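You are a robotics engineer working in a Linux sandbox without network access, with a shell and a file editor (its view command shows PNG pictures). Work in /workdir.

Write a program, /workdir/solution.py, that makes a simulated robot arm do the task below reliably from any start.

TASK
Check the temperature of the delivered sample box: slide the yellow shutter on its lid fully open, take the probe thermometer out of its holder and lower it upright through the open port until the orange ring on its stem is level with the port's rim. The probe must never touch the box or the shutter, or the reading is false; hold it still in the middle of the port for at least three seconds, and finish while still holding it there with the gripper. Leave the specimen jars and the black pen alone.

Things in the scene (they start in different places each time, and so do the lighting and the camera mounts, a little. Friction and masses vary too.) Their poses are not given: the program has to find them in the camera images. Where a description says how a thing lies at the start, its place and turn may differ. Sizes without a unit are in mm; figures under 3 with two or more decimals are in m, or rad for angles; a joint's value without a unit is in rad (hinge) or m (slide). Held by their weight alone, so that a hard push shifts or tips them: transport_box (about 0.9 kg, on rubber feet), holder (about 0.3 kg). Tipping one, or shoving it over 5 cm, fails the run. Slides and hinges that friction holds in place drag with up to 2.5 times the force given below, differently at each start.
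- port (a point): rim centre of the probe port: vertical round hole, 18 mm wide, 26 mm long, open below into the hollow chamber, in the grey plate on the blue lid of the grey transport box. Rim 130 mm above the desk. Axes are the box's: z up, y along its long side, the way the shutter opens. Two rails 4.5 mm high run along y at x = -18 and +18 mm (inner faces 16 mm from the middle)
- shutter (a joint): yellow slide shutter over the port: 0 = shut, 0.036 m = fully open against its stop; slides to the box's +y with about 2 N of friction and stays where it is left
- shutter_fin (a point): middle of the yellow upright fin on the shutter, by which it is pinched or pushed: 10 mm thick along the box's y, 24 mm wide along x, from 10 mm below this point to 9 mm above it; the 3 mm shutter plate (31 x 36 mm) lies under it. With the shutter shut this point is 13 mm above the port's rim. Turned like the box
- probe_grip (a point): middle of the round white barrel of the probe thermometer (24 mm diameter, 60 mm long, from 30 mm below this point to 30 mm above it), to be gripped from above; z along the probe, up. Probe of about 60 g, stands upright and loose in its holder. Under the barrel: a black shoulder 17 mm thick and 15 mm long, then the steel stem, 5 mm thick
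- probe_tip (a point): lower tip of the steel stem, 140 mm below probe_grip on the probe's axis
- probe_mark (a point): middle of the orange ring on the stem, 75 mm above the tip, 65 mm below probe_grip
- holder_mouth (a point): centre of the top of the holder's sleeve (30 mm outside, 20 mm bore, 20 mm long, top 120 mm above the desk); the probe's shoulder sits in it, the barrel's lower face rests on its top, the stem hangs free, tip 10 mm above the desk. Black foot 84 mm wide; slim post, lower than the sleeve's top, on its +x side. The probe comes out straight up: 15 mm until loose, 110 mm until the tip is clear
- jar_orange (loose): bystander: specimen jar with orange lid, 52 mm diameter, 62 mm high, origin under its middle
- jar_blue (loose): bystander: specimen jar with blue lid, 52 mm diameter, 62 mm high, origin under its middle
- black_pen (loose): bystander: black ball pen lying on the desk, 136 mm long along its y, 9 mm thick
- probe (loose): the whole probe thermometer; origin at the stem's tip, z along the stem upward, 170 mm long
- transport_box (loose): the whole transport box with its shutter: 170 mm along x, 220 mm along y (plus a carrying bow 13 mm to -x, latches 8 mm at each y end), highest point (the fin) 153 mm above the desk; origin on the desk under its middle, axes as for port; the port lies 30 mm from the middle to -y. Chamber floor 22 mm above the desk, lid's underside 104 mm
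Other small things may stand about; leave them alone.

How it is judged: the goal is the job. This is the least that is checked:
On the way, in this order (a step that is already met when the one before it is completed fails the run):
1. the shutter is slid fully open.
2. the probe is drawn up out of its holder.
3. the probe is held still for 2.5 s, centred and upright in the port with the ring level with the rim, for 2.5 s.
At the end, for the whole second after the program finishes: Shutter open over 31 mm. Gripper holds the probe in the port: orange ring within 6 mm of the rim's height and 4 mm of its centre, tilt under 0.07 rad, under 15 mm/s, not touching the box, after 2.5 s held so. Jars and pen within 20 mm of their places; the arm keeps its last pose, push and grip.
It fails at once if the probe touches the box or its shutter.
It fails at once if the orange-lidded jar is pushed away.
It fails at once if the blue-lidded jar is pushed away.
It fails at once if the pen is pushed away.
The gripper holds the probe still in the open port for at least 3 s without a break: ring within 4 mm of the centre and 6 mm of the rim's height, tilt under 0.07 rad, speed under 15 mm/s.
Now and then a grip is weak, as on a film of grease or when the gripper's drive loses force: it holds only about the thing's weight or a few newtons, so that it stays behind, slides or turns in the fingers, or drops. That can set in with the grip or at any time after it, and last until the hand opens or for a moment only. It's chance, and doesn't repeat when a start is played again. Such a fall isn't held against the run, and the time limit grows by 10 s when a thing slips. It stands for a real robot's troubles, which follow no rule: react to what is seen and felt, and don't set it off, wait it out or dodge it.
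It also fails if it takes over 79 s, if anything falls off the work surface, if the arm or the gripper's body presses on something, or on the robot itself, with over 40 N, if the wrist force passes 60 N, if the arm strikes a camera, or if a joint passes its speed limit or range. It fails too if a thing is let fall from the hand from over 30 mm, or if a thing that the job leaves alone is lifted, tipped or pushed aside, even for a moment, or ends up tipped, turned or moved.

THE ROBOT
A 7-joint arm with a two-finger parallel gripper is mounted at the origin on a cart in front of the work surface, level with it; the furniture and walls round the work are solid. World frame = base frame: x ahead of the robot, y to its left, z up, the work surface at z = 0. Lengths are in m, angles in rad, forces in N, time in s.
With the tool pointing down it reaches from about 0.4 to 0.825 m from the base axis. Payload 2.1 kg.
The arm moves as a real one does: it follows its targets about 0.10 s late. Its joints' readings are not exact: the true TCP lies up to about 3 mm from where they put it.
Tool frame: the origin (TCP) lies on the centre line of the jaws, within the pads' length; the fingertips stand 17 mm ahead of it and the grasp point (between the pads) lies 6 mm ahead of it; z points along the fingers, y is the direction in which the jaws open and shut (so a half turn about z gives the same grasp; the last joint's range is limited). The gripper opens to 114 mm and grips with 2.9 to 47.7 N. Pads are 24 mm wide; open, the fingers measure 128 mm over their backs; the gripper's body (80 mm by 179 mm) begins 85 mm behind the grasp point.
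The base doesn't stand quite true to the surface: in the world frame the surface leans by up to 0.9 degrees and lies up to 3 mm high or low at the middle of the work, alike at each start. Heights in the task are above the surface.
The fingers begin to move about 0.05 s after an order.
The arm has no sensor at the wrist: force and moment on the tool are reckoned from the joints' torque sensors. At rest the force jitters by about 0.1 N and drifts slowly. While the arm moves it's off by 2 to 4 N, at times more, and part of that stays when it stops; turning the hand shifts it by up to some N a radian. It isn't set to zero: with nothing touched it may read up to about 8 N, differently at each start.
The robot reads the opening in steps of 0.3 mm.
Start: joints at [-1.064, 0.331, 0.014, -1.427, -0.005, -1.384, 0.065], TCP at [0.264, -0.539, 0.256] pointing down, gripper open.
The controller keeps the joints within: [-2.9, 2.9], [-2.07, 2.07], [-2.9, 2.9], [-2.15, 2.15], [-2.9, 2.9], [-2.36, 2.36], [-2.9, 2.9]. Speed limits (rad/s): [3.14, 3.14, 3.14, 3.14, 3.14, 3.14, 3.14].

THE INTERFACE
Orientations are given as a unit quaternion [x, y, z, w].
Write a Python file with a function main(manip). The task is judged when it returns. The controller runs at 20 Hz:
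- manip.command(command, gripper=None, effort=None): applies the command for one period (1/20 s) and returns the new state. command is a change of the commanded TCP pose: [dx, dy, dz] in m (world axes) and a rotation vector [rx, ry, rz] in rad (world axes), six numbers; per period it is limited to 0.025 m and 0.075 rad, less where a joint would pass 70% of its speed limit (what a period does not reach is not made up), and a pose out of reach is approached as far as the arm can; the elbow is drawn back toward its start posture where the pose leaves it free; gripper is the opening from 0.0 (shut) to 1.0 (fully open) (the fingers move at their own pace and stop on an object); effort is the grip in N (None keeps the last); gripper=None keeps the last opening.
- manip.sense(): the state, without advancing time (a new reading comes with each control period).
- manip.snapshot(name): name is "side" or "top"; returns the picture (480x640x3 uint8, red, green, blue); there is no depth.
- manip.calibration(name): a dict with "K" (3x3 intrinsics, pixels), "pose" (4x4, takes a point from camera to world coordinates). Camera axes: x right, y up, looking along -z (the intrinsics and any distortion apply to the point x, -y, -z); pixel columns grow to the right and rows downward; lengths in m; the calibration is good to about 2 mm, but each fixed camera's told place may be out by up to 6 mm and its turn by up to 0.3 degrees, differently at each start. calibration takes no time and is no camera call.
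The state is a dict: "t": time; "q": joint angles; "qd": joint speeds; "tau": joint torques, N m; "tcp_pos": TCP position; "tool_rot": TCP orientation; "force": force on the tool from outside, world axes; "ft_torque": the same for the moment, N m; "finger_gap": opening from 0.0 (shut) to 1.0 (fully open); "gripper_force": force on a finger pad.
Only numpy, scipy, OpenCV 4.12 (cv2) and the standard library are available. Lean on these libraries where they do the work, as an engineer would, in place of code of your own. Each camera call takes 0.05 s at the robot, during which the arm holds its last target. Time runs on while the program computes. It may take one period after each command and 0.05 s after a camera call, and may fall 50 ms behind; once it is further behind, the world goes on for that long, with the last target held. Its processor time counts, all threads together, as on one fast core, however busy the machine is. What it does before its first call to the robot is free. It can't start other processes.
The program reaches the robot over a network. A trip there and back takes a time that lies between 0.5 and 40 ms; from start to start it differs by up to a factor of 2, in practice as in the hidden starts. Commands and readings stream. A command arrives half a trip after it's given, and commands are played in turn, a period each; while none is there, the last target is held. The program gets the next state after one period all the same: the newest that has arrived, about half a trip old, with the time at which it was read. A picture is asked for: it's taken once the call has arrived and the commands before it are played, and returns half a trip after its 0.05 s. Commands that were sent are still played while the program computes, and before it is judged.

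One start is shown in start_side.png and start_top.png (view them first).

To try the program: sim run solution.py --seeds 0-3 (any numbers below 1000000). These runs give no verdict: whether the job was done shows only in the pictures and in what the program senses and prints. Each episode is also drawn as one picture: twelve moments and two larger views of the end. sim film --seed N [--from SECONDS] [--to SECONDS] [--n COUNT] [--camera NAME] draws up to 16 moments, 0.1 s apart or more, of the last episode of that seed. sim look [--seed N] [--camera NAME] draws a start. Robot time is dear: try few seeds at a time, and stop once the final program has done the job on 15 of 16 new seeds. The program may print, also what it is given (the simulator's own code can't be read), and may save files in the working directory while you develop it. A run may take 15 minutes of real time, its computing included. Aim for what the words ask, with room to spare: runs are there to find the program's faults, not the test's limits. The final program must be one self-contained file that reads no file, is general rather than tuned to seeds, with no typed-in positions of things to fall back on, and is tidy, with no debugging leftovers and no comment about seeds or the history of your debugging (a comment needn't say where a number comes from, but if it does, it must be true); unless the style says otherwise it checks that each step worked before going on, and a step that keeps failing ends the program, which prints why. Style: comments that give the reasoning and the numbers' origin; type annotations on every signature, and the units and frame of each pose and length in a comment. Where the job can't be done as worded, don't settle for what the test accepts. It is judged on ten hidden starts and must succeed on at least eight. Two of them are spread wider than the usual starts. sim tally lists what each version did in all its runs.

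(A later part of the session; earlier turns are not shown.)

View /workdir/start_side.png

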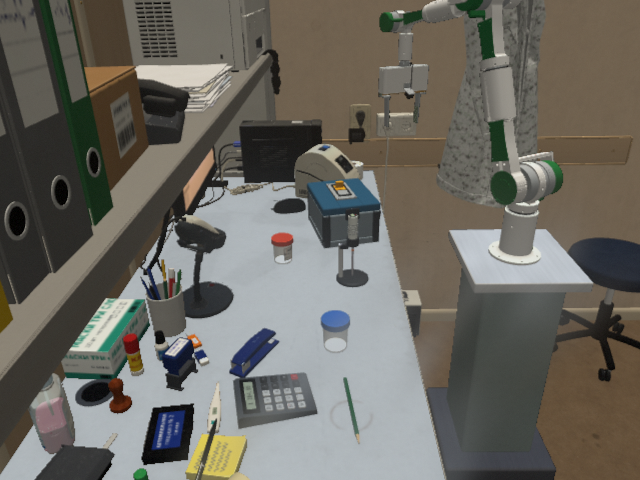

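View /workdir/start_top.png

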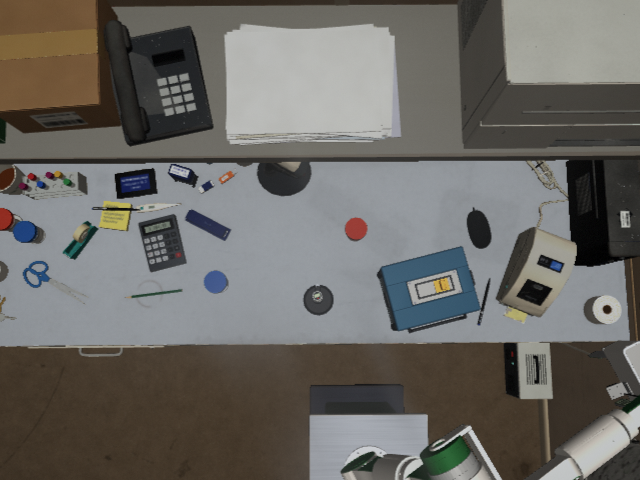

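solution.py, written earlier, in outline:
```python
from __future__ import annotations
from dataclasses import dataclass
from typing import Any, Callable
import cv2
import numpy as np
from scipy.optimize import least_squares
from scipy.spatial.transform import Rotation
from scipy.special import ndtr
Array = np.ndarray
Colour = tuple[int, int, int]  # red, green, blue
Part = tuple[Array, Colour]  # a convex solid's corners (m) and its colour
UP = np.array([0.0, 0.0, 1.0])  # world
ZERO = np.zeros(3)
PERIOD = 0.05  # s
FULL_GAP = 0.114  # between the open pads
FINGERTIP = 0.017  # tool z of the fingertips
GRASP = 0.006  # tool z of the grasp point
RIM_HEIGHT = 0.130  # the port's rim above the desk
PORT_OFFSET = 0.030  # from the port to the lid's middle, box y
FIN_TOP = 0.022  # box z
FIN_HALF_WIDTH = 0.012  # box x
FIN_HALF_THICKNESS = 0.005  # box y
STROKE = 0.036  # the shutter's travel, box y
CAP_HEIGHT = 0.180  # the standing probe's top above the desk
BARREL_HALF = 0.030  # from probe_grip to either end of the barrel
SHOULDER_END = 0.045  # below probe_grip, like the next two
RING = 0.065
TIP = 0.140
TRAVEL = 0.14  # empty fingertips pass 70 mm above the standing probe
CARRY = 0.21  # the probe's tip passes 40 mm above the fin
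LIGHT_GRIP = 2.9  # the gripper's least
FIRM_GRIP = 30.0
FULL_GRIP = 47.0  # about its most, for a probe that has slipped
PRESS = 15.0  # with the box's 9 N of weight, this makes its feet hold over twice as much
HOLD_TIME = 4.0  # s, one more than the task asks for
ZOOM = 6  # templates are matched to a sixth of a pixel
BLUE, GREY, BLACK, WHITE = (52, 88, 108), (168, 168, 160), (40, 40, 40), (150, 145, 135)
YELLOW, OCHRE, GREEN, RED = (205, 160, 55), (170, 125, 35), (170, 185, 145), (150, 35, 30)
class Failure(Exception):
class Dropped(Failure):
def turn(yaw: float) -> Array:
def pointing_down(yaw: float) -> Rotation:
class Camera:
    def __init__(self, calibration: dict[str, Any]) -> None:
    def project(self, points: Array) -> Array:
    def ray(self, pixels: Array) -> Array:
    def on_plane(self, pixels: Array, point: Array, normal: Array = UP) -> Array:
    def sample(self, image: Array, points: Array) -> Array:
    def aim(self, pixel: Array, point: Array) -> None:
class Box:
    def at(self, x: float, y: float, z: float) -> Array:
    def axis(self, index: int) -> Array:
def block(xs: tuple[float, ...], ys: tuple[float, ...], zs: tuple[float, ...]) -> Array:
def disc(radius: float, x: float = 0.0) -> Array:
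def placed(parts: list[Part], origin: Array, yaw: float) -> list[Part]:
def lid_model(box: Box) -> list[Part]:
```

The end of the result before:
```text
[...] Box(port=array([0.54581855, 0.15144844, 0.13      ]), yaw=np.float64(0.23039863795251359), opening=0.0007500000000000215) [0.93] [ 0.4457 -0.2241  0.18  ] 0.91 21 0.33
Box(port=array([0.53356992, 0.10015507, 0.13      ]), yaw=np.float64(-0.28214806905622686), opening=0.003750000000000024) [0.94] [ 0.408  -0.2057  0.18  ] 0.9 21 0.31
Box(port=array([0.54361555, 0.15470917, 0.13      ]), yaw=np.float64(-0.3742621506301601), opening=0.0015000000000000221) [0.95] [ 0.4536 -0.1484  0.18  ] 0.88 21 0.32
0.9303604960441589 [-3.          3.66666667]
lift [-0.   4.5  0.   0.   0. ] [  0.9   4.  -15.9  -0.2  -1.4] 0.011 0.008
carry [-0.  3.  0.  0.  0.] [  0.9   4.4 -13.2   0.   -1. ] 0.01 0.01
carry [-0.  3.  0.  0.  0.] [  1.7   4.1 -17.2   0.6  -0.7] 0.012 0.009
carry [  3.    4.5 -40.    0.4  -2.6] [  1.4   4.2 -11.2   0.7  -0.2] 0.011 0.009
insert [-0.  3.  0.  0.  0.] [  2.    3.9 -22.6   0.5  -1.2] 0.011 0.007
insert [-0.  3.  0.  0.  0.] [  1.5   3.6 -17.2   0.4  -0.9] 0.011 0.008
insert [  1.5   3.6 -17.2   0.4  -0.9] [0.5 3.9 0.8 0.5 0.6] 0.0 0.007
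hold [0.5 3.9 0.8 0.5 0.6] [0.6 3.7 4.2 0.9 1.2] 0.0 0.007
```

```bash
cd /workdir; cat >> solution.py <<'E'


# ---------------------------------------------------------------- the arm


class Arm:
    """Smooth moves and light touches. Positions are the TCP's, in the world frame, m."""

    def __init__(self, manip: Any) -> None:
        self.manip = manip
        self.state: dict[str, Any] = manip.sense()
        # The controller only takes changes, so its target is tracked here and trued up by rest().
        self.goal, self.goal_rot = self.pos, self.rot
        self.carrying = False

    @property
    def pos(self) -> Array:
        return np.array(self.state["tcp_pos"])

    @property
    def rot(self) -> Rotation:
        return Rotation.from_quat(self.state["tool_rot"])

    @property
    def gap(self) -> float:
        """Between the pads, m."""
        return self.state["finger_gap"] * FULL_GAP

    @property
    def force(self) -> Array:
        """On the tool, world axes, N; not zeroed, so only its changes mean anything."""
        return np.array(self.state["force"])

    def world(self, point: Array) -> Array:
        """A point of the tool frame in the world frame, m."""
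        return self.pos + self.rot.apply(point)

    def picture(self, name: str) -> Array:
        image = self.manip.snapshot(name)
        self.state = self.manip.sense()
        return image

    def step(self, shift: Array = ZERO, spin: Array = ZERO, gap: float | None = None,
             effort: float | None = None) -> None:
        """One period: shift (m) and spin (rad) in world axes, gap in m, effort in N."""
        self.goal, self.goal_rot = self.goal + shift, Rotation.from_rotvec(spin) * self.goal_rot
        self.state = self.manip.command(np.r_[shift, spin], None if gap is None else gap / FULL_GAP, effort)
        if self.carrying and self.gap < 0.019:  # the barrel is 24 mm thick
            self.carrying = False
            raise Dropped("the probe slipped out of the fingers")

    def wait(self, seconds: float, gap: float | None = None, effort: float | None = None) -> None:
        for _ in range(round(seconds / PERIOD)):
            self.step(gap=gap, effort=effort)

    def move(self, target: Array, rot: Rotation | None = None, speed: float = 0.25,
             gap: float | None = None) -> None:
        """A straight minimum-jerk move; speed (m/s) is the mean, and the peak is 1.9 times that."""
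        shift = target - self.goal
        spin = ZERO if rot is None else (rot * self.goal_rot.inv()).as_rotvec()
        length = np.linalg.norm(shift)
        acceleration = 0.5 if self.carrying else 1.0  # m/s2; the profile peaks at 5.8 length / time2
        # A mean of 0.7 rad/s keeps the peak under the controller's 0.075 rad a period.
        seconds = max(length / speed, np.sqrt(5.8 * length / acceleration), np.linalg.norm(spin) / 0.7, 0.15)
        phase = np.linspace(0, 1, int(seconds / PERIOD) + 2)
        for share in np.diff(phase**3 * (10 - 15 * phase + 6 * phase**2)):
            self.step(share * shift, share * spin, gap)

    def rest(self, trust: float = 0.6) -> None:
        """Let the arm stop in free space, and draw the tracked target toward where it stands.

        Joint friction leaves it up to 1 mm off, so a reading is only partly trusted.
        """
        self.wait(0.45)
        self.goal = self.goal + trust * (self.pos - self.goal)
        self.goal_rot = Rotation.from_rotvec(trust * (self.rot * self.goal_rot.inv()).as_rotvec()) * self.goal_rot

    def rise(self, height: float, gap: float | None = None) -> None:
        """Straight up to the world height (m), unless already above it."""
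        if self.goal[2] < height:
            self.move(np.r_[self.goal[:2], height], speed=0.12, gap=gap)

    def touch_down(self, depth: float) -> float:
        """Sink by at most depth (m) until the fingertips touch; their world height, m."""
        unloaded, floor = self.force[2], self.goal[2] - depth
        while self.goal[2] > floor:
            self.step(-0.012 * PERIOD * UP)
            # The pads feel a touch at once; the noisy force reading covers the fingers' backs.
            if self.state["gripper_force"] > 0.15 or self.force[2] - unloaded > 8:
                return self.pos[2] - FINGERTIP
        raise Failure("the fingertips did not meet the fin's top")

    def feel(self, side: Array, rate: float) -> Array:
        """Close at rate (m/s) until the pad on that side (a world direction) touches, then let go.

        Returns the middle of the pad's end, world, m. The touch stays near 1 N and shifts nothing.
        """
        for gap in np.arange(self.gap, 0.012, -rate * PERIOD):
            self.step(gap=gap, effort=LIGHT_GRIP)
            if self.state["gripper_force"] > 0.05:
                sign = np.sign(self.rot.apply([0, 1, 0]) @ side)
                pad = self.world(np.array([0, sign * self.gap / 2, FINGERTIP - 0.005]))
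                self.wait(0.15, gap=self.gap + 0.01)
                return pad
        raise Failure("the fingers did not meet the fin's side")


# ---------------------------------------------------------------- the job


class Job:
    """The steps of the task, and what is known of the scene (world frame, m)."""

    # The fin is sought from this far aside, more than the top camera's error, so that it is
    # certain which finger touches it.
    BIAS = 0.016  # m

    def __init__(self, manip: Any) -> None:
        self.arm = Arm(manip)
        self.top, self.side = Camera(manip.calibration("top")), Camera(manip.calibration("side"))
        self.box: Box  # set by survey()
        self.cap: Array | None = None  # pixel of the standing probe's top in the top camera
        self.drawn_at = ZERO  # the probe's axis as the side camera saw it in the holder

    def run(self) -> None:
        for step, tries in ((self.survey, 3), (self.measure_fin, 2), (self.open_shutter, 3),
                            (self.take_reading, 4)):
            self.attempt(step, tries)

    def attempt(self, step: Callable[[], None], tries: int) -> None:
        for _ in range(tries):
            try:
                return step()
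            except Failure as why:
                print(f"{self.arm.state['t']:.1f} s, {step.__name__}: {why}")
        raise Failure(f"{step.__name__} failed {tries} times")

    def survey(self) -> None:
        image = self.arm.picture("top")
        self.box = find_box(image, self.top, RIM_HEIGHT)
        self.cap = find_probe(image, self.top, 0.0)

    def height(self, above_rim: float) -> float:
        """A height above the port's rim as a world height, m."""
        return self.box.port[2] + above_rim

    def go_over(self, point: Array, rot: Rotation, gap: float) -> None:
        """Take the empty hand, opened to gap (m), to the travel height above point."""
        self.arm.rise(self.height(TRAVEL) - 0.02)
        self.arm.move(np.r_[point[:2], self.height(TRAVEL)], rot, gap=gap)

    def stand_clear(self, point: Array) -> None:
        """Take the hand out of both cameras' view of point: high, aside, at its nearest reach."""
        self.arm.rise(self.height(TRAVEL) - 0.02)
        self.arm.move(np.array([0.40, point[1] - np.copysign(0.27, point[1]), self.height(CARRY)]),
                      pointing_down(0.0))

    # ------------------------------------------------------------ shutter

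    def by_fin(self, x: float, y: float, z: float) -> Array:
        """TCP position that puts the fingertips at (x, y, z) from the fin's top, box axes, m."""
        return self.box.at(x, self.box.opening + y, FIN_TOP + FINGERTIP + z)

    def shift_port(self, axis: Array, felt: Array, expected: Array) -> None:
        """Correct the port along axis, given a point that was felt and where it was expected."""
        self.box.port = self.box.port + axis * ((felt - expected) @ axis)

    def feel_fin_face(self, aside: float, rate: float) -> None:
        """With the jaws along box y and aside (m) beyond the fin, correct the port's box y.

        The face touched is the one toward the port, so a touch cannot shut the shutter.
        """
        arm, box = self.arm, self.box
        arm.move(self.by_fin(0, aside, -0.012))
        arm.wait(0.2)
        face = box.at(0, box.opening - FIN_HALF_THICKNESS, 0)
        self.shift_port(box.axis(1), arm.feel(-box.axis(1), rate), face)

    def measure_fin(self) -> None:
        """Touch the fin from above and on two sides, and aim the top camera on the result."""
        arm, box = self.arm, self.box
        seen = box.port
        pixel = self.top.project(seen)
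        # Jaws across the box, by the quarter turn that is shorter for the last joint. Shut like
        # this, the fingertips meet the fin's top from up to 17 mm off.
        across = pointing_down(box.yaw + np.copysign(np.pi / 2, np.arctan2(seen[1], seen[0]) - box.yaw))
        try:
            self.go_over(self.by_fin(0, 0, 0), across, 0.0)
            arm.move(self.by_fin(0, 0, 0.025))
            arm.rest(trust=1.0)  # the start pose reads some mm off the controller's target
            arm.move(self.by_fin(0, 0, 0.012))  # the desk's lean and the arm's error: 10 mm at most
            self.shift_port(UP, arm.touch_down(0.025) * UP, box.at(0, 0, FIN_TOP))

            arm.move(self.by_fin(0, 0, 0.008))
            arm.move(self.by_fin(self.BIAS, 0, 0.008), gap=0.094)
            arm.wait(0.3)
            arm.move(self.by_fin(self.BIAS, 0, -0.011))
            arm.wait(0.2)
            self.shift_port(box.axis(0), arm.feel(-box.axis(0), 0.04), box.at(-FIN_HALF_WIDTH, 0, 0))

            arm.move(self.by_fin(self.BIAS, 0, 0.010), gap=0.078)
            arm.move(self.by_fin(0, self.BIAS, 0.010), pointing_down(box.yaw))
            self.feel_fin_face(self.BIAS, 0.04)
            if np.linalg.norm(box.port - seen) > 0.022:
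                raise Failure("what the fingers touched is too far from where the fin was seen")
        except Failure:
            box.port = seen
            raise
        self.top.aim(pixel, box.port)

    def slide_shutter(self) -> None:
        """Pinch the fin and slide it to its stop.

        The shutter can drag as hard as the box's feet hold, so the hand presses the box down.
        """
        arm, along = self.arm, self.box.axis(1)
        arm.move(self.by_fin(0, 0, -0.013), gap=0.03)
        arm.wait(0.25)
        arm.wait(0.35, gap=0.0, effort=FIRM_GRIP)
        if abs(arm.gap - 2 * FIN_HALF_THICKNESS) > 0.003:
            arm.wait(0.3, gap=0.04)
            raise Failure("the fingers did not close on the fin")
        unloaded, start, needed = arm.force, arm.pos, STROKE - self.box.opening

        def press() -> Array:
            """This period's vertical shift, m; the gain suits the arm's stiffness of about 4 N/mm."""
            return -UP * np.clip(6e-5 * (PRESS - (arm.force - unloaded)[2]), -0.0006, 0.0006)

        for _ in range(14):
            arm.step(press())
        # Sideways the arm is soft: it lags its target by some 12 mm under the shutter's drag.
        while (arm.goal - start) @ along < needed + 0.022:
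            arm.step(press() + 0.02 * PERIOD * along)
            left = needed - (arm.pos - start) @ along
            resistance = (unloaded - arm.force) @ along
            if left < -0.002 or (left < 0.002 and resistance > 8):  # the drag alone is 5 N at most
                break
        # Take the push off before the press, or the sprung arm would shove the box.
        arm.wait(0.15)
        stop = arm.pos + 0.002 * along
        arm.move(np.r_[stop[:2], arm.goal[2]])
        arm.move(stop)
        arm.wait(0.25, gap=0.04)

    def open_shutter(self) -> None:
        """Slide the shutter open, check it in the top picture, and fix the port's final place."""
        arm, box = self.arm, self.box
        if np.linalg.norm(arm.goal - self.by_fin(0, 0, 0)) > 0.05:  # coming back for another try
            self.go_over(self.by_fin(0, 0, 0), pointing_down(box.yaw), 0.04)
            arm.move(self.by_fin(0, 0, 0.01))
        self.slide_shutter()
        box.opening = STROKE
        try:
            self.feel_fin_face(0.006, 0.025)
        finally:
            self.stand_clear(box.port)
            self.box = find_box(arm.picture("top"), self.top, box.port[2])
        if self.box.opening < STROKE - 0.0015:  # the picture tells it to about 0.5 mm
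            raise Failure(f"the shutter is only {self.box.opening * 1000:.0f} mm open")
        # The picture shows how far the box has crept; along the slide the touch is the better witness.
        if abs((box.port - self.box.port) @ box.axis(1)) < 0.003:
            self.shift_port(box.axis(1), box.port, self.box.port)
        score, shift = match(arm.picture("side"), self.side, lid_model(self.box), 14)
        if score < 0.6:
            raise Failure("the side camera does not see the lid")
        self.side.aim(self.side.project(self.box.port) + shift, self.box.port)

    # ------------------------------------------------------------ probe

    def hand_rot(self, seat: Seat) -> Rotation:
        """Tool-to-world rotation with the probe upright and the jaws along the side camera's sight."""
        x, y, _ = self.side.place - self.box.port
        return pointing_down(np.arctan2(-x, y)) * Rotation.from_euler("y", -seat.turned)

    def look_at_probe(self, known: Seat | None = None) -> Seat:
        """Measure the seat: afresh, or from a known one while the fin hides the ring."""
        image = self.arm.picture("side")
        view = ProbeView(image, self.side, self.arm.pos, self.arm.rot, self.height(0.013))
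        return view.fit(known or view.search())

    def bring_ring(self, seat: Seat, target: Array, speed: float) -> None:
        """Move the upright probe's ring to target (world, m) and let it come to rest there."""
        rot = self.hand_rot(seat)
        for _ in range(3):
            self.arm.move(target - rot.apply(seat.point(RING)), rot, speed)
            self.arm.rest()
            if np.linalg.norm(self.arm.world(seat.point(RING)) - target) < 0.0012:
                return

    def grip_probe(self) -> Array:
        """Grip the standing probe; returns where its ring is, world, m."""
        arm, ideal = self.arm, Seat()
        desk_z = self.height(-RIM_HEIGHT)
        if self.cap is None:
            self.stand_clear(self.drawn_at)
            self.cap = find_probe(arm.picture("top"), self.top, desk_z)
        ring = self.top.on_plane(self.cap, (desk_z + CAP_HEIGHT) * UP) - (BARREL_HALF + RING) * UP
        self.cap, self.drawn_at = None, ring  # once touched, the probe has to be found anew
        self.go_over(ring, self.hand_rot(ideal), 0.06)
        self.bring_ring(ideal, ring, 0.12)
        for gap in np.arange(0.036, 0.02, -0.002):  # gently at first: 1 N on the barrel rocks the holder
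            arm.step(gap=gap, effort=LIGHT_GRIP)
        arm.wait(0.3, gap=0.0, effort=FIRM_GRIP)
        if abs(arm.gap - 0.024) > 0.003:
            arm.wait(0.4, gap=0.06)
            raise Failure("the fingers did not close on the barrel")
        arm.carrying = True
        return ring

    def draw_probe(self, ring: Array) -> Seat:
        """Lift the probe from ring (world, m), proving the grip while the sleeve can still catch it."""
        arm = self.arm
        arm.move(arm.goal + 0.085 * UP, speed=0.06)  # the tip is clear only after 110 mm
        arm.wait(0.25)
        seat = self.look_at_probe()
        if seat.slid > 0.008 or abs(seat.turned) > 0.07 or arm.state["gripper_force"] < FIRM_GRIP / 2:
            raise Failure("the grip on the probe is weak")
        self.drawn_at = np.r_[arm.world(seat.point(RING))[:2], ring[2]]
        arm.rise(self.height(CARRY))
        return seat

    def put_back(self) -> None:
        """Stand the probe in its holder again and let go, so that it can be gripped anew."""
        arm = self.arm
        if np.linalg.norm((arm.goal - self.drawn_at)[:2]) > 0.03:
            arm.rise(self.height(CARRY + 0.02))
            arm.move(np.r_[self.drawn_at[:2], arm.goal[2]], speed=0.15)
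            arm.wait(0.25)
            self.bring_ring(self.look_at_probe(), self.drawn_at + 0.13 * UP, 0.08)  # tip over the sleeve
        seat = self.look_at_probe()
        self.bring_ring(seat, self.drawn_at + 0.02 * UP, 0.06)  # shoulder over the sleeve
        unloaded = arm.force[2]
        while arm.world(seat.point(RING))[2] > self.drawn_at[2] and arm.force[2] - unloaded < 5:
            arm.step(-0.02 * PERIOD * UP)
        arm.carrying = False
        arm.wait(0.4, gap=0.06)

    @staticmethod
    def slipped(before: Seat, now: Seat) -> bool:
        """Whether the shoulder has moved in the hand by more than the pictures' scatter."""
        return bool(np.linalg.norm(now.point(SHOULDER_END) - before.point(SHOULDER_END)) > 0.0022)

    def hold_still(self, seat: Seat) -> bool:
        """Watch the ring stay at the port for HOLD_TIME; False as soon as the probe slips."""
        arm = self.arm
        since = arrived = arm.state["t"]
        while arm.state["t"] - since < HOLD_TIME:
            ring, then = arm.world(seat.point(RING)), arm.state["t"]
            arm.wait(0.1)
            if self.slipped(seat, self.look_at_probe(seat)):
                return False
            now = arm.world(seat.point(RING))
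            # Half of what the task allows in place, two thirds in speed.
            astray = np.linalg.norm(now - self.box.port) > 0.002
            if astray:
                self.bring_ring(seat, self.box.port, 0.005)
            if astray or np.linalg.norm(now - ring) > 0.01 * (arm.state["t"] - then):
                since = arm.state["t"]
            if since - arrived > 3 * HOLD_TIME:
                raise Failure("the arm does not come to rest")
        return True

    def lower_and_hold(self, seat: Seat) -> None:
        """Lower the probe in stages, looking at it after each, and hold it in the port."""
        arm = self.arm
        arm.move(np.r_[self.box.port[:2], arm.goal[2]], speed=0.15)
        arm.wait(0.2)
        # The ring's heights above the rim, m: tip 30 mm above it, tip 6 mm above it, and the
        # lowest at which the ring is in plain view.
        stages = (0.105, 0.081, 0.040)
        stage, slips = 0, 0
        while True:
            seen = self.look_at_probe()
            steady = not self.slipped(seat, seen)
            if not steady:
                slips += 1
                print(f"{arm.state['t']:.1f} s: the probe has moved in the fingers")
                arm.step(effort=FULL_GRIP)
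                stage = max(stage - 1, 0)  # repeat the last stage with the new seat
            # Slid by 20 mm, half of the pads' hold on the barrel is gone.
            if slips > 3 or seen.slid > 0.02 or abs(seen.turned) > 0.25:
                raise Failure("the grip on the probe is weak")
            seat = seen
            if stage < len(stages):
                self.bring_ring(seat, self.box.port + stages[stage] * UP, 0.025 if stage else 0.06)
                stage += 1
                continue
            self.bring_ring(seat, self.box.port, 0.025)
            if self.hold_still(seat):
                return
            slips += 1
            arm.step(effort=FULL_GRIP)
            arm.move(arm.goal + stages[-1] * UP, speed=0.04)
            arm.wait(0.25)

    def take_reading(self) -> None:
        ring = self.grip_probe()
        try:
            self.lower_and_hold(self.draw_probe(ring))
        except Dropped:
            self.arm.wait(0.3, gap=0.06)
            raise
        except Failure:
            self.put_back()
            raise


def main(manip: Any) -> None:
    try:
        Job(manip).run()
    except Failure as why:
        print(f"Stopped: {why}")
    else:
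        print("Done: the probe is held in the open port.")
E
cat > devtail.py <<'E'

# ---- dev wrapper
import pickle,time,sys
_main=main
class _P:
    def __init__(s,m):s.m=m;s.log=[];s.pics=[];s.job=None
    def command(s,c,g=None,e=None):
        r=s.m.command(c,g,e);f=sys._getframe(2);n=[]
        while f and len(n)<3:n.append(f.f_code.co_name);f=f.f_back
        s.log.append(('/'.join(n),s.job.arm.goal.copy(),s.job.arm.goal_rot.as_quat(),r));return r
    def sense(s):return s.m.sense()
    def calibration(s,n):return s.m.calibration(n)
    def snapshot(s,n):
        im=s.m.snapshot(n);s.pics.append((sys._getframe(2).f_code.co_name,n,im,s.m.sense()));return im
def main(m):
    p=_P(m);oi=Job.__init__;seats=[]
    def init(j,mm):p.job=j;oi(j,mm)
    Job.__init__=init
    def wrap(name,fn):
        o=getattr(Job,name)
        def w(j,*a):
            r=o(j,*a);fn(j,r,*a);return r
        setattr(Job,name,w)
    T=lambda j:'%.1f'%j.arm.state['t']
    for n in('survey','measure_fin','slide_shutter','feel_fin_face','open_shutter'):
        wrap(n,lambda j,r,*a,n=n:print(T(j),n,(j.box.port*1e3).round(1),round(j.box.yaw,3),round(j.box.opening*1e3,1)))
    def lk(j,r,*a):
        seats.append((len(p.pics)-1,r.aside,r.slid,r.turned))
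        e=(j.arm.world(r.point(RING))-j.box.port)*1e3
        if not a or len(seats)%6==0:print(T(j),'seat',np.round([r.aside*1e3,r.slid*1e3,r.turned*1e3,r.point(RING)[0]*1e3],1),'ring',e.round(1),'F',round(j.arm.state['gripper_force'],1))
    wrap('look_at_probe',lk)
    try:_main(p)
    finally:
        j=p.job
        pickle.dump(dict(log=p.log,pics=p.pics,seats=seats,box=(j.box.port,j.box.yaw,j.box.opening),side=(j.side.K,j.side.place,j.side.axes),ctop=m.calibration('top'),cside=m.calibration('side')),open('data/r_%d.pkl'%time.time_ns(),'wb'))
E
cat solution.py devtail.py > dev.py; sim run dev.py --seeds 0-2
```

```text
seed 0: ran (43.83 s, 0.53 s of it while the program computed)
  peaks (forces smoothed over 0.04 s; joint_speed as a share of its limit): {'wrist_N': 21.2, 'joint_speed': 0.43}
  printed:
    0.1 survey [497.  113.9 130. ] -0.39 0.0
    13.4 feel_fin_face [494.7 115.1 128.8] -0.39 0.0
    13.4 measure_fin [494.7 115.1 128.8] -0.39 0.0
    18.3 slide_shutter [494.7 115.1 128.8] -0.39 0.0
    19.6 feel_fin_face [494.6 115.  128.8] -0.39 36.0
    22.1 open_shutter [494.6 115.1 128.8] -0.39 36.0
    28.1 seat [  2.5  -1.2 -20.8   1.2] ring [ -10.1 -296.4   41.7] F 30.0
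    31.4 seat [  2.9   5.8 -13.6   2. ] ring [  2.2  -0.6 133.4] F 30.0
    31.4 s: the probe has moved in the fingers
    32.6 seat [ 2.2  5.8 -7.5  1.7] ring [ -1.3  -0.3 105.1] F 47.0
    34.1 seat [  2.    5.4 -10.    1.3] ring [-0.4  0.  80.8] F 47.0
    36.3 seat [  2.8   5.  -24.5   1.2] ring [ 0.1  0.1 40.5] F 47.0
    38.5 seat [  2.    5.2 -18.3   0.8] ring [-0.2 -0.  -0.1] F 47.0
    39.5 seat [  1.7   5.2 -15.    0.8] ring [-0.6 -0.  -0.3] F 47.0
    40.5 seat [1.5 5.3 0.8 1.5] ring [0.8 0.1 0. ] F 47.0
    41.5 seat [ 1.6  5.3 -2.7  1.4] ring [0.7 0.1 0. ] F 47.0
    42.5 seat [ 1.5  5.3 -0.9  1.5] ring [0.7 0.1 0.1] F 47.0
    Done: the probe is held in the open port.
seed 1: ran (42.99 s, 0.55 s of it while the program computed)
  peaks (forces smoothed over 0.04 s; joint_speed as a share of its limit): {'wrist_N': 20.26, 'joint_speed': 0.41}
  printed:
    0.1 survey [ 551.5 -122.2  130. ] 0.363 4.0
    12.2 feel_fin_face [ 558.  -129.7  129.6] 0.363 4.0
    12.2 measure_fin [ 558.  -129.7  129.6] 0.363 4.0
    17.6 slide_shutter [ 558.  -129.7  129.6] 0.363 4.0
    19.0 feel_fin_face [ 557.9 -129.6  129.6] 0.363 36.0
    21.4 open_shutter [ 557.9 -129.5  129.6] 0.358 36.0
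    27.3 seat [ 0.1  2.4 -9.8 -0.5] ring [-61.1 265.9  38.2] F 30.0
    30.6 seat [-1.1  2.7 -2.4 -1.3] ring [ -0.2   0.5 136.4] F 30.0
    31.7 seat [ -0.4   2.8 -13.6  -1.2] ring [4.000e-01 1.000e-01 1.052e+02] F 30.0
    33.2 seat [ -0.7   2.3 -11.9  -1.4] ring [-0.3  0.1 81.7] F 30.0
    35.5 seat [ -0.1   3.1 -15.3  -1.1] ring [ 0.6 -0.  38.8] F 30.0
    37.7 seat [-0.7  2.2 -2.6 -0.8] ring [0.4 0.2 1. ] F 30.0
    38.7 seat [ -0.4   2.2 -20.4  -1.7] ring [-0.6 -0.   0.9] F 30.0
    39.7 seat [ -0.4   2.2 -19.5  -1.6] ring [-0.5 -0.   0.8] F 30.0
    40.7 seat [-0.6  2.5 -5.5 -0.9] ring [0.3 0.  0.9] F 30.0
    Done: the probe is held in the open port.
seed 2: ran (42.11 s, 0.57 s of it while the program computed)
  peaks (forces smoothed over 0.04 s; joint_speed as a share of its limit): {'wrist_N': 18.18, 'joint_speed': 0.41}
  printed:
    0.1 survey [555.6 196.2 130. ] -0.327 3.5
    13.4 feel_fin_face [551.2 196.4 128.3] -0.327 3.5
    13.4 measure_fin [551.2 196.4 128.3] -0.327 3.5
    17.6 slide_shutter [551.2 196.4 128.3] -0.327 3.5
    18.9 feel_fin_face [551.3 196.6 128.3] -0.327 36.0
    21.4 open_shutter [551.1 196.6 128.3] -0.328 36.0
    26.7 seat [-0.8 -1.2  0.1 -0.8] ring [-126.4 -211.    41.6] F 30.0
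    29.8 seat [  0.6  -0.5 -10.5  -0.1] ring [  0.4   0.2 139.9] F 30.0
    30.9 seat [  0.7  -0.5 -11.   -0.1] ring [ -0.3   0.3 105.1] F 30.0
    32.4 seat [ 0.4 -0.7 -7.3 -0. ] ring [ 0.   0.1 81.1] F 30.0
    34.6 seat [  0.9  -0.8 -13.5   0. ] ring [ 0.2  0.1 40.1] F 30.0
    36.9 seat [ 0.1 -1.2  2.9  0.3] ring [0.4 0.1 0.4] F 30.0
    37.9 seat [-0.  -1.2  3.9  0.2] ring [ 0.2 -0.   0.3] F 30.0
    38.9 seat [-0.1 -1.3  7.6  0.4] ring [ 0.2 -0.   0.2] F 30.0
    39.9 seat [ 0.1 -1.2  6.8  0.5] ring [0.7 0.1 0.5] F 30.0
    Done: the probe is held in the open port.
seed 0 drawn, picture: /workdir/pics/film_17_0.png
seed 1 drawn, picture: /workdir/pics/film_17_1.png
seed 2 drawn, picture: /workdir/pics/film_17_2.png
3 run
```

```bash
cd /workdir; cat > insp.py <<'E'
from solution import *
import pickle,glob,sys
np.set_printoptions(suppress=True,linewidth=200)
fs=sorted(glob.glob('data/r_*.pkl'))[-int(sys.argv[1]):]
if len(sys.argv)>2: fs=[fs[int(i)] for i in sys.argv[2].split(',')]
rows=[]
for f in fs:
    d=pickle.load(open(f,'rb'));c=Camera(d['cside']);c.K,c.place,c.axes=d['side'];port=d['box'][0];t=[]
    S=d['seats'];S=S[:7]+S[-1:] if len(S)>8 else S
    for i,*st in S:
        tag,n,im,s=d['pics'][i];seat=Seat(*st);r=Rotation.from_quat(s['tool_rot'])
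        uv=np.round(c.project(s['tcp_pos']-[0,0,.075])).astype(int)-[16,36]
        a=cv2.resize(im[uv[1]:uv[1]+72,uv[0]:uv[0]+32],None,fx=6,fy=6,interpolation=cv2.INTER_CUBIC)
        for P,col in [(s['tcp_pos']+r.apply(seat.point(k)),(0,255,0)) for k in(.03,RING,TIP)]+[(port,(255,0,255))]:
            q=((c.project(P)-uv+.5)*6).astype(int).tolist();cv2.line(a,(q[0]-45,q[1]),(q[0]-25,q[1]),col);cv2.line(a,(q[0]+45,q[1]),(q[0]+25,q[1]),col);cv2.circle(a,q,1,col)
        cv2.putText(a,'%.1f'%s['t'],(2,14),0,.5,(255,255,0));t.append(a)
    while len(t)<8:t.append(np.zeros((432,192,3),np.uint8))
    rows.append(np.hstack(t))
    if not d['seats']:continue
    seat=Seat(*[x for x in d['seats'] if d['pics'][x[0]][3]['tcp_pos'][2]>.22][-1][1:])
    W=lambda s,k:s['tcp_pos']+Rotation.from_quat(s['tool_rot']).apply(seat.point(k))
    L=[l for l in d['log'] if l[3]['t']>d['log'][-1][3]['t']-12 and W(l[3],TIP)[2]<port[2] and np.linalg.norm((W(l[3],TIP)-port)[:2])<.03]
    if not L:continue
    tip=np.array([W(l[3],TIP)-port for l in L]);ring=np.array([W(l[3],RING)-port for l in L]);ts=np.array([l[3]['t'] for l in L])
    h=ts>ts[-1]-4;v=np.linalg.norm(np.diff(ring,axis=0),axis=1)/np.maximum(np.diff(ts),.02)
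    print('max tip lateral %.1f; hold: ring max %.1f  speed max %.1f; at port for %.1f s'%(np.linalg.norm(tip[:,:2],axis=1).max()*1e3,np.linalg.norm(ring[h],axis=1).max()*1e3,v[h[1:]].max()*1e3,ts[-1]-ts[np.argmax(ring[:,2]<.002)]))
cv2.imwrite('Z.png',np.vstack(rows)[...,::-1])
E
python3 insp.py 3
```

View /workdir/Z.png

View /workdir/pics/film_17_0.png

```text
max tip lateral 0.8; hold: ring max 0.3  speed max 1.9; at port for 4.6 s
max tip lateral 0.6; hold: ring max 0.3  speed max 3.1; at port for 4.5 s
max tip lateral 1.1; hold: ring max 0.6  speed max 3.6; at port for 4.6 s
```

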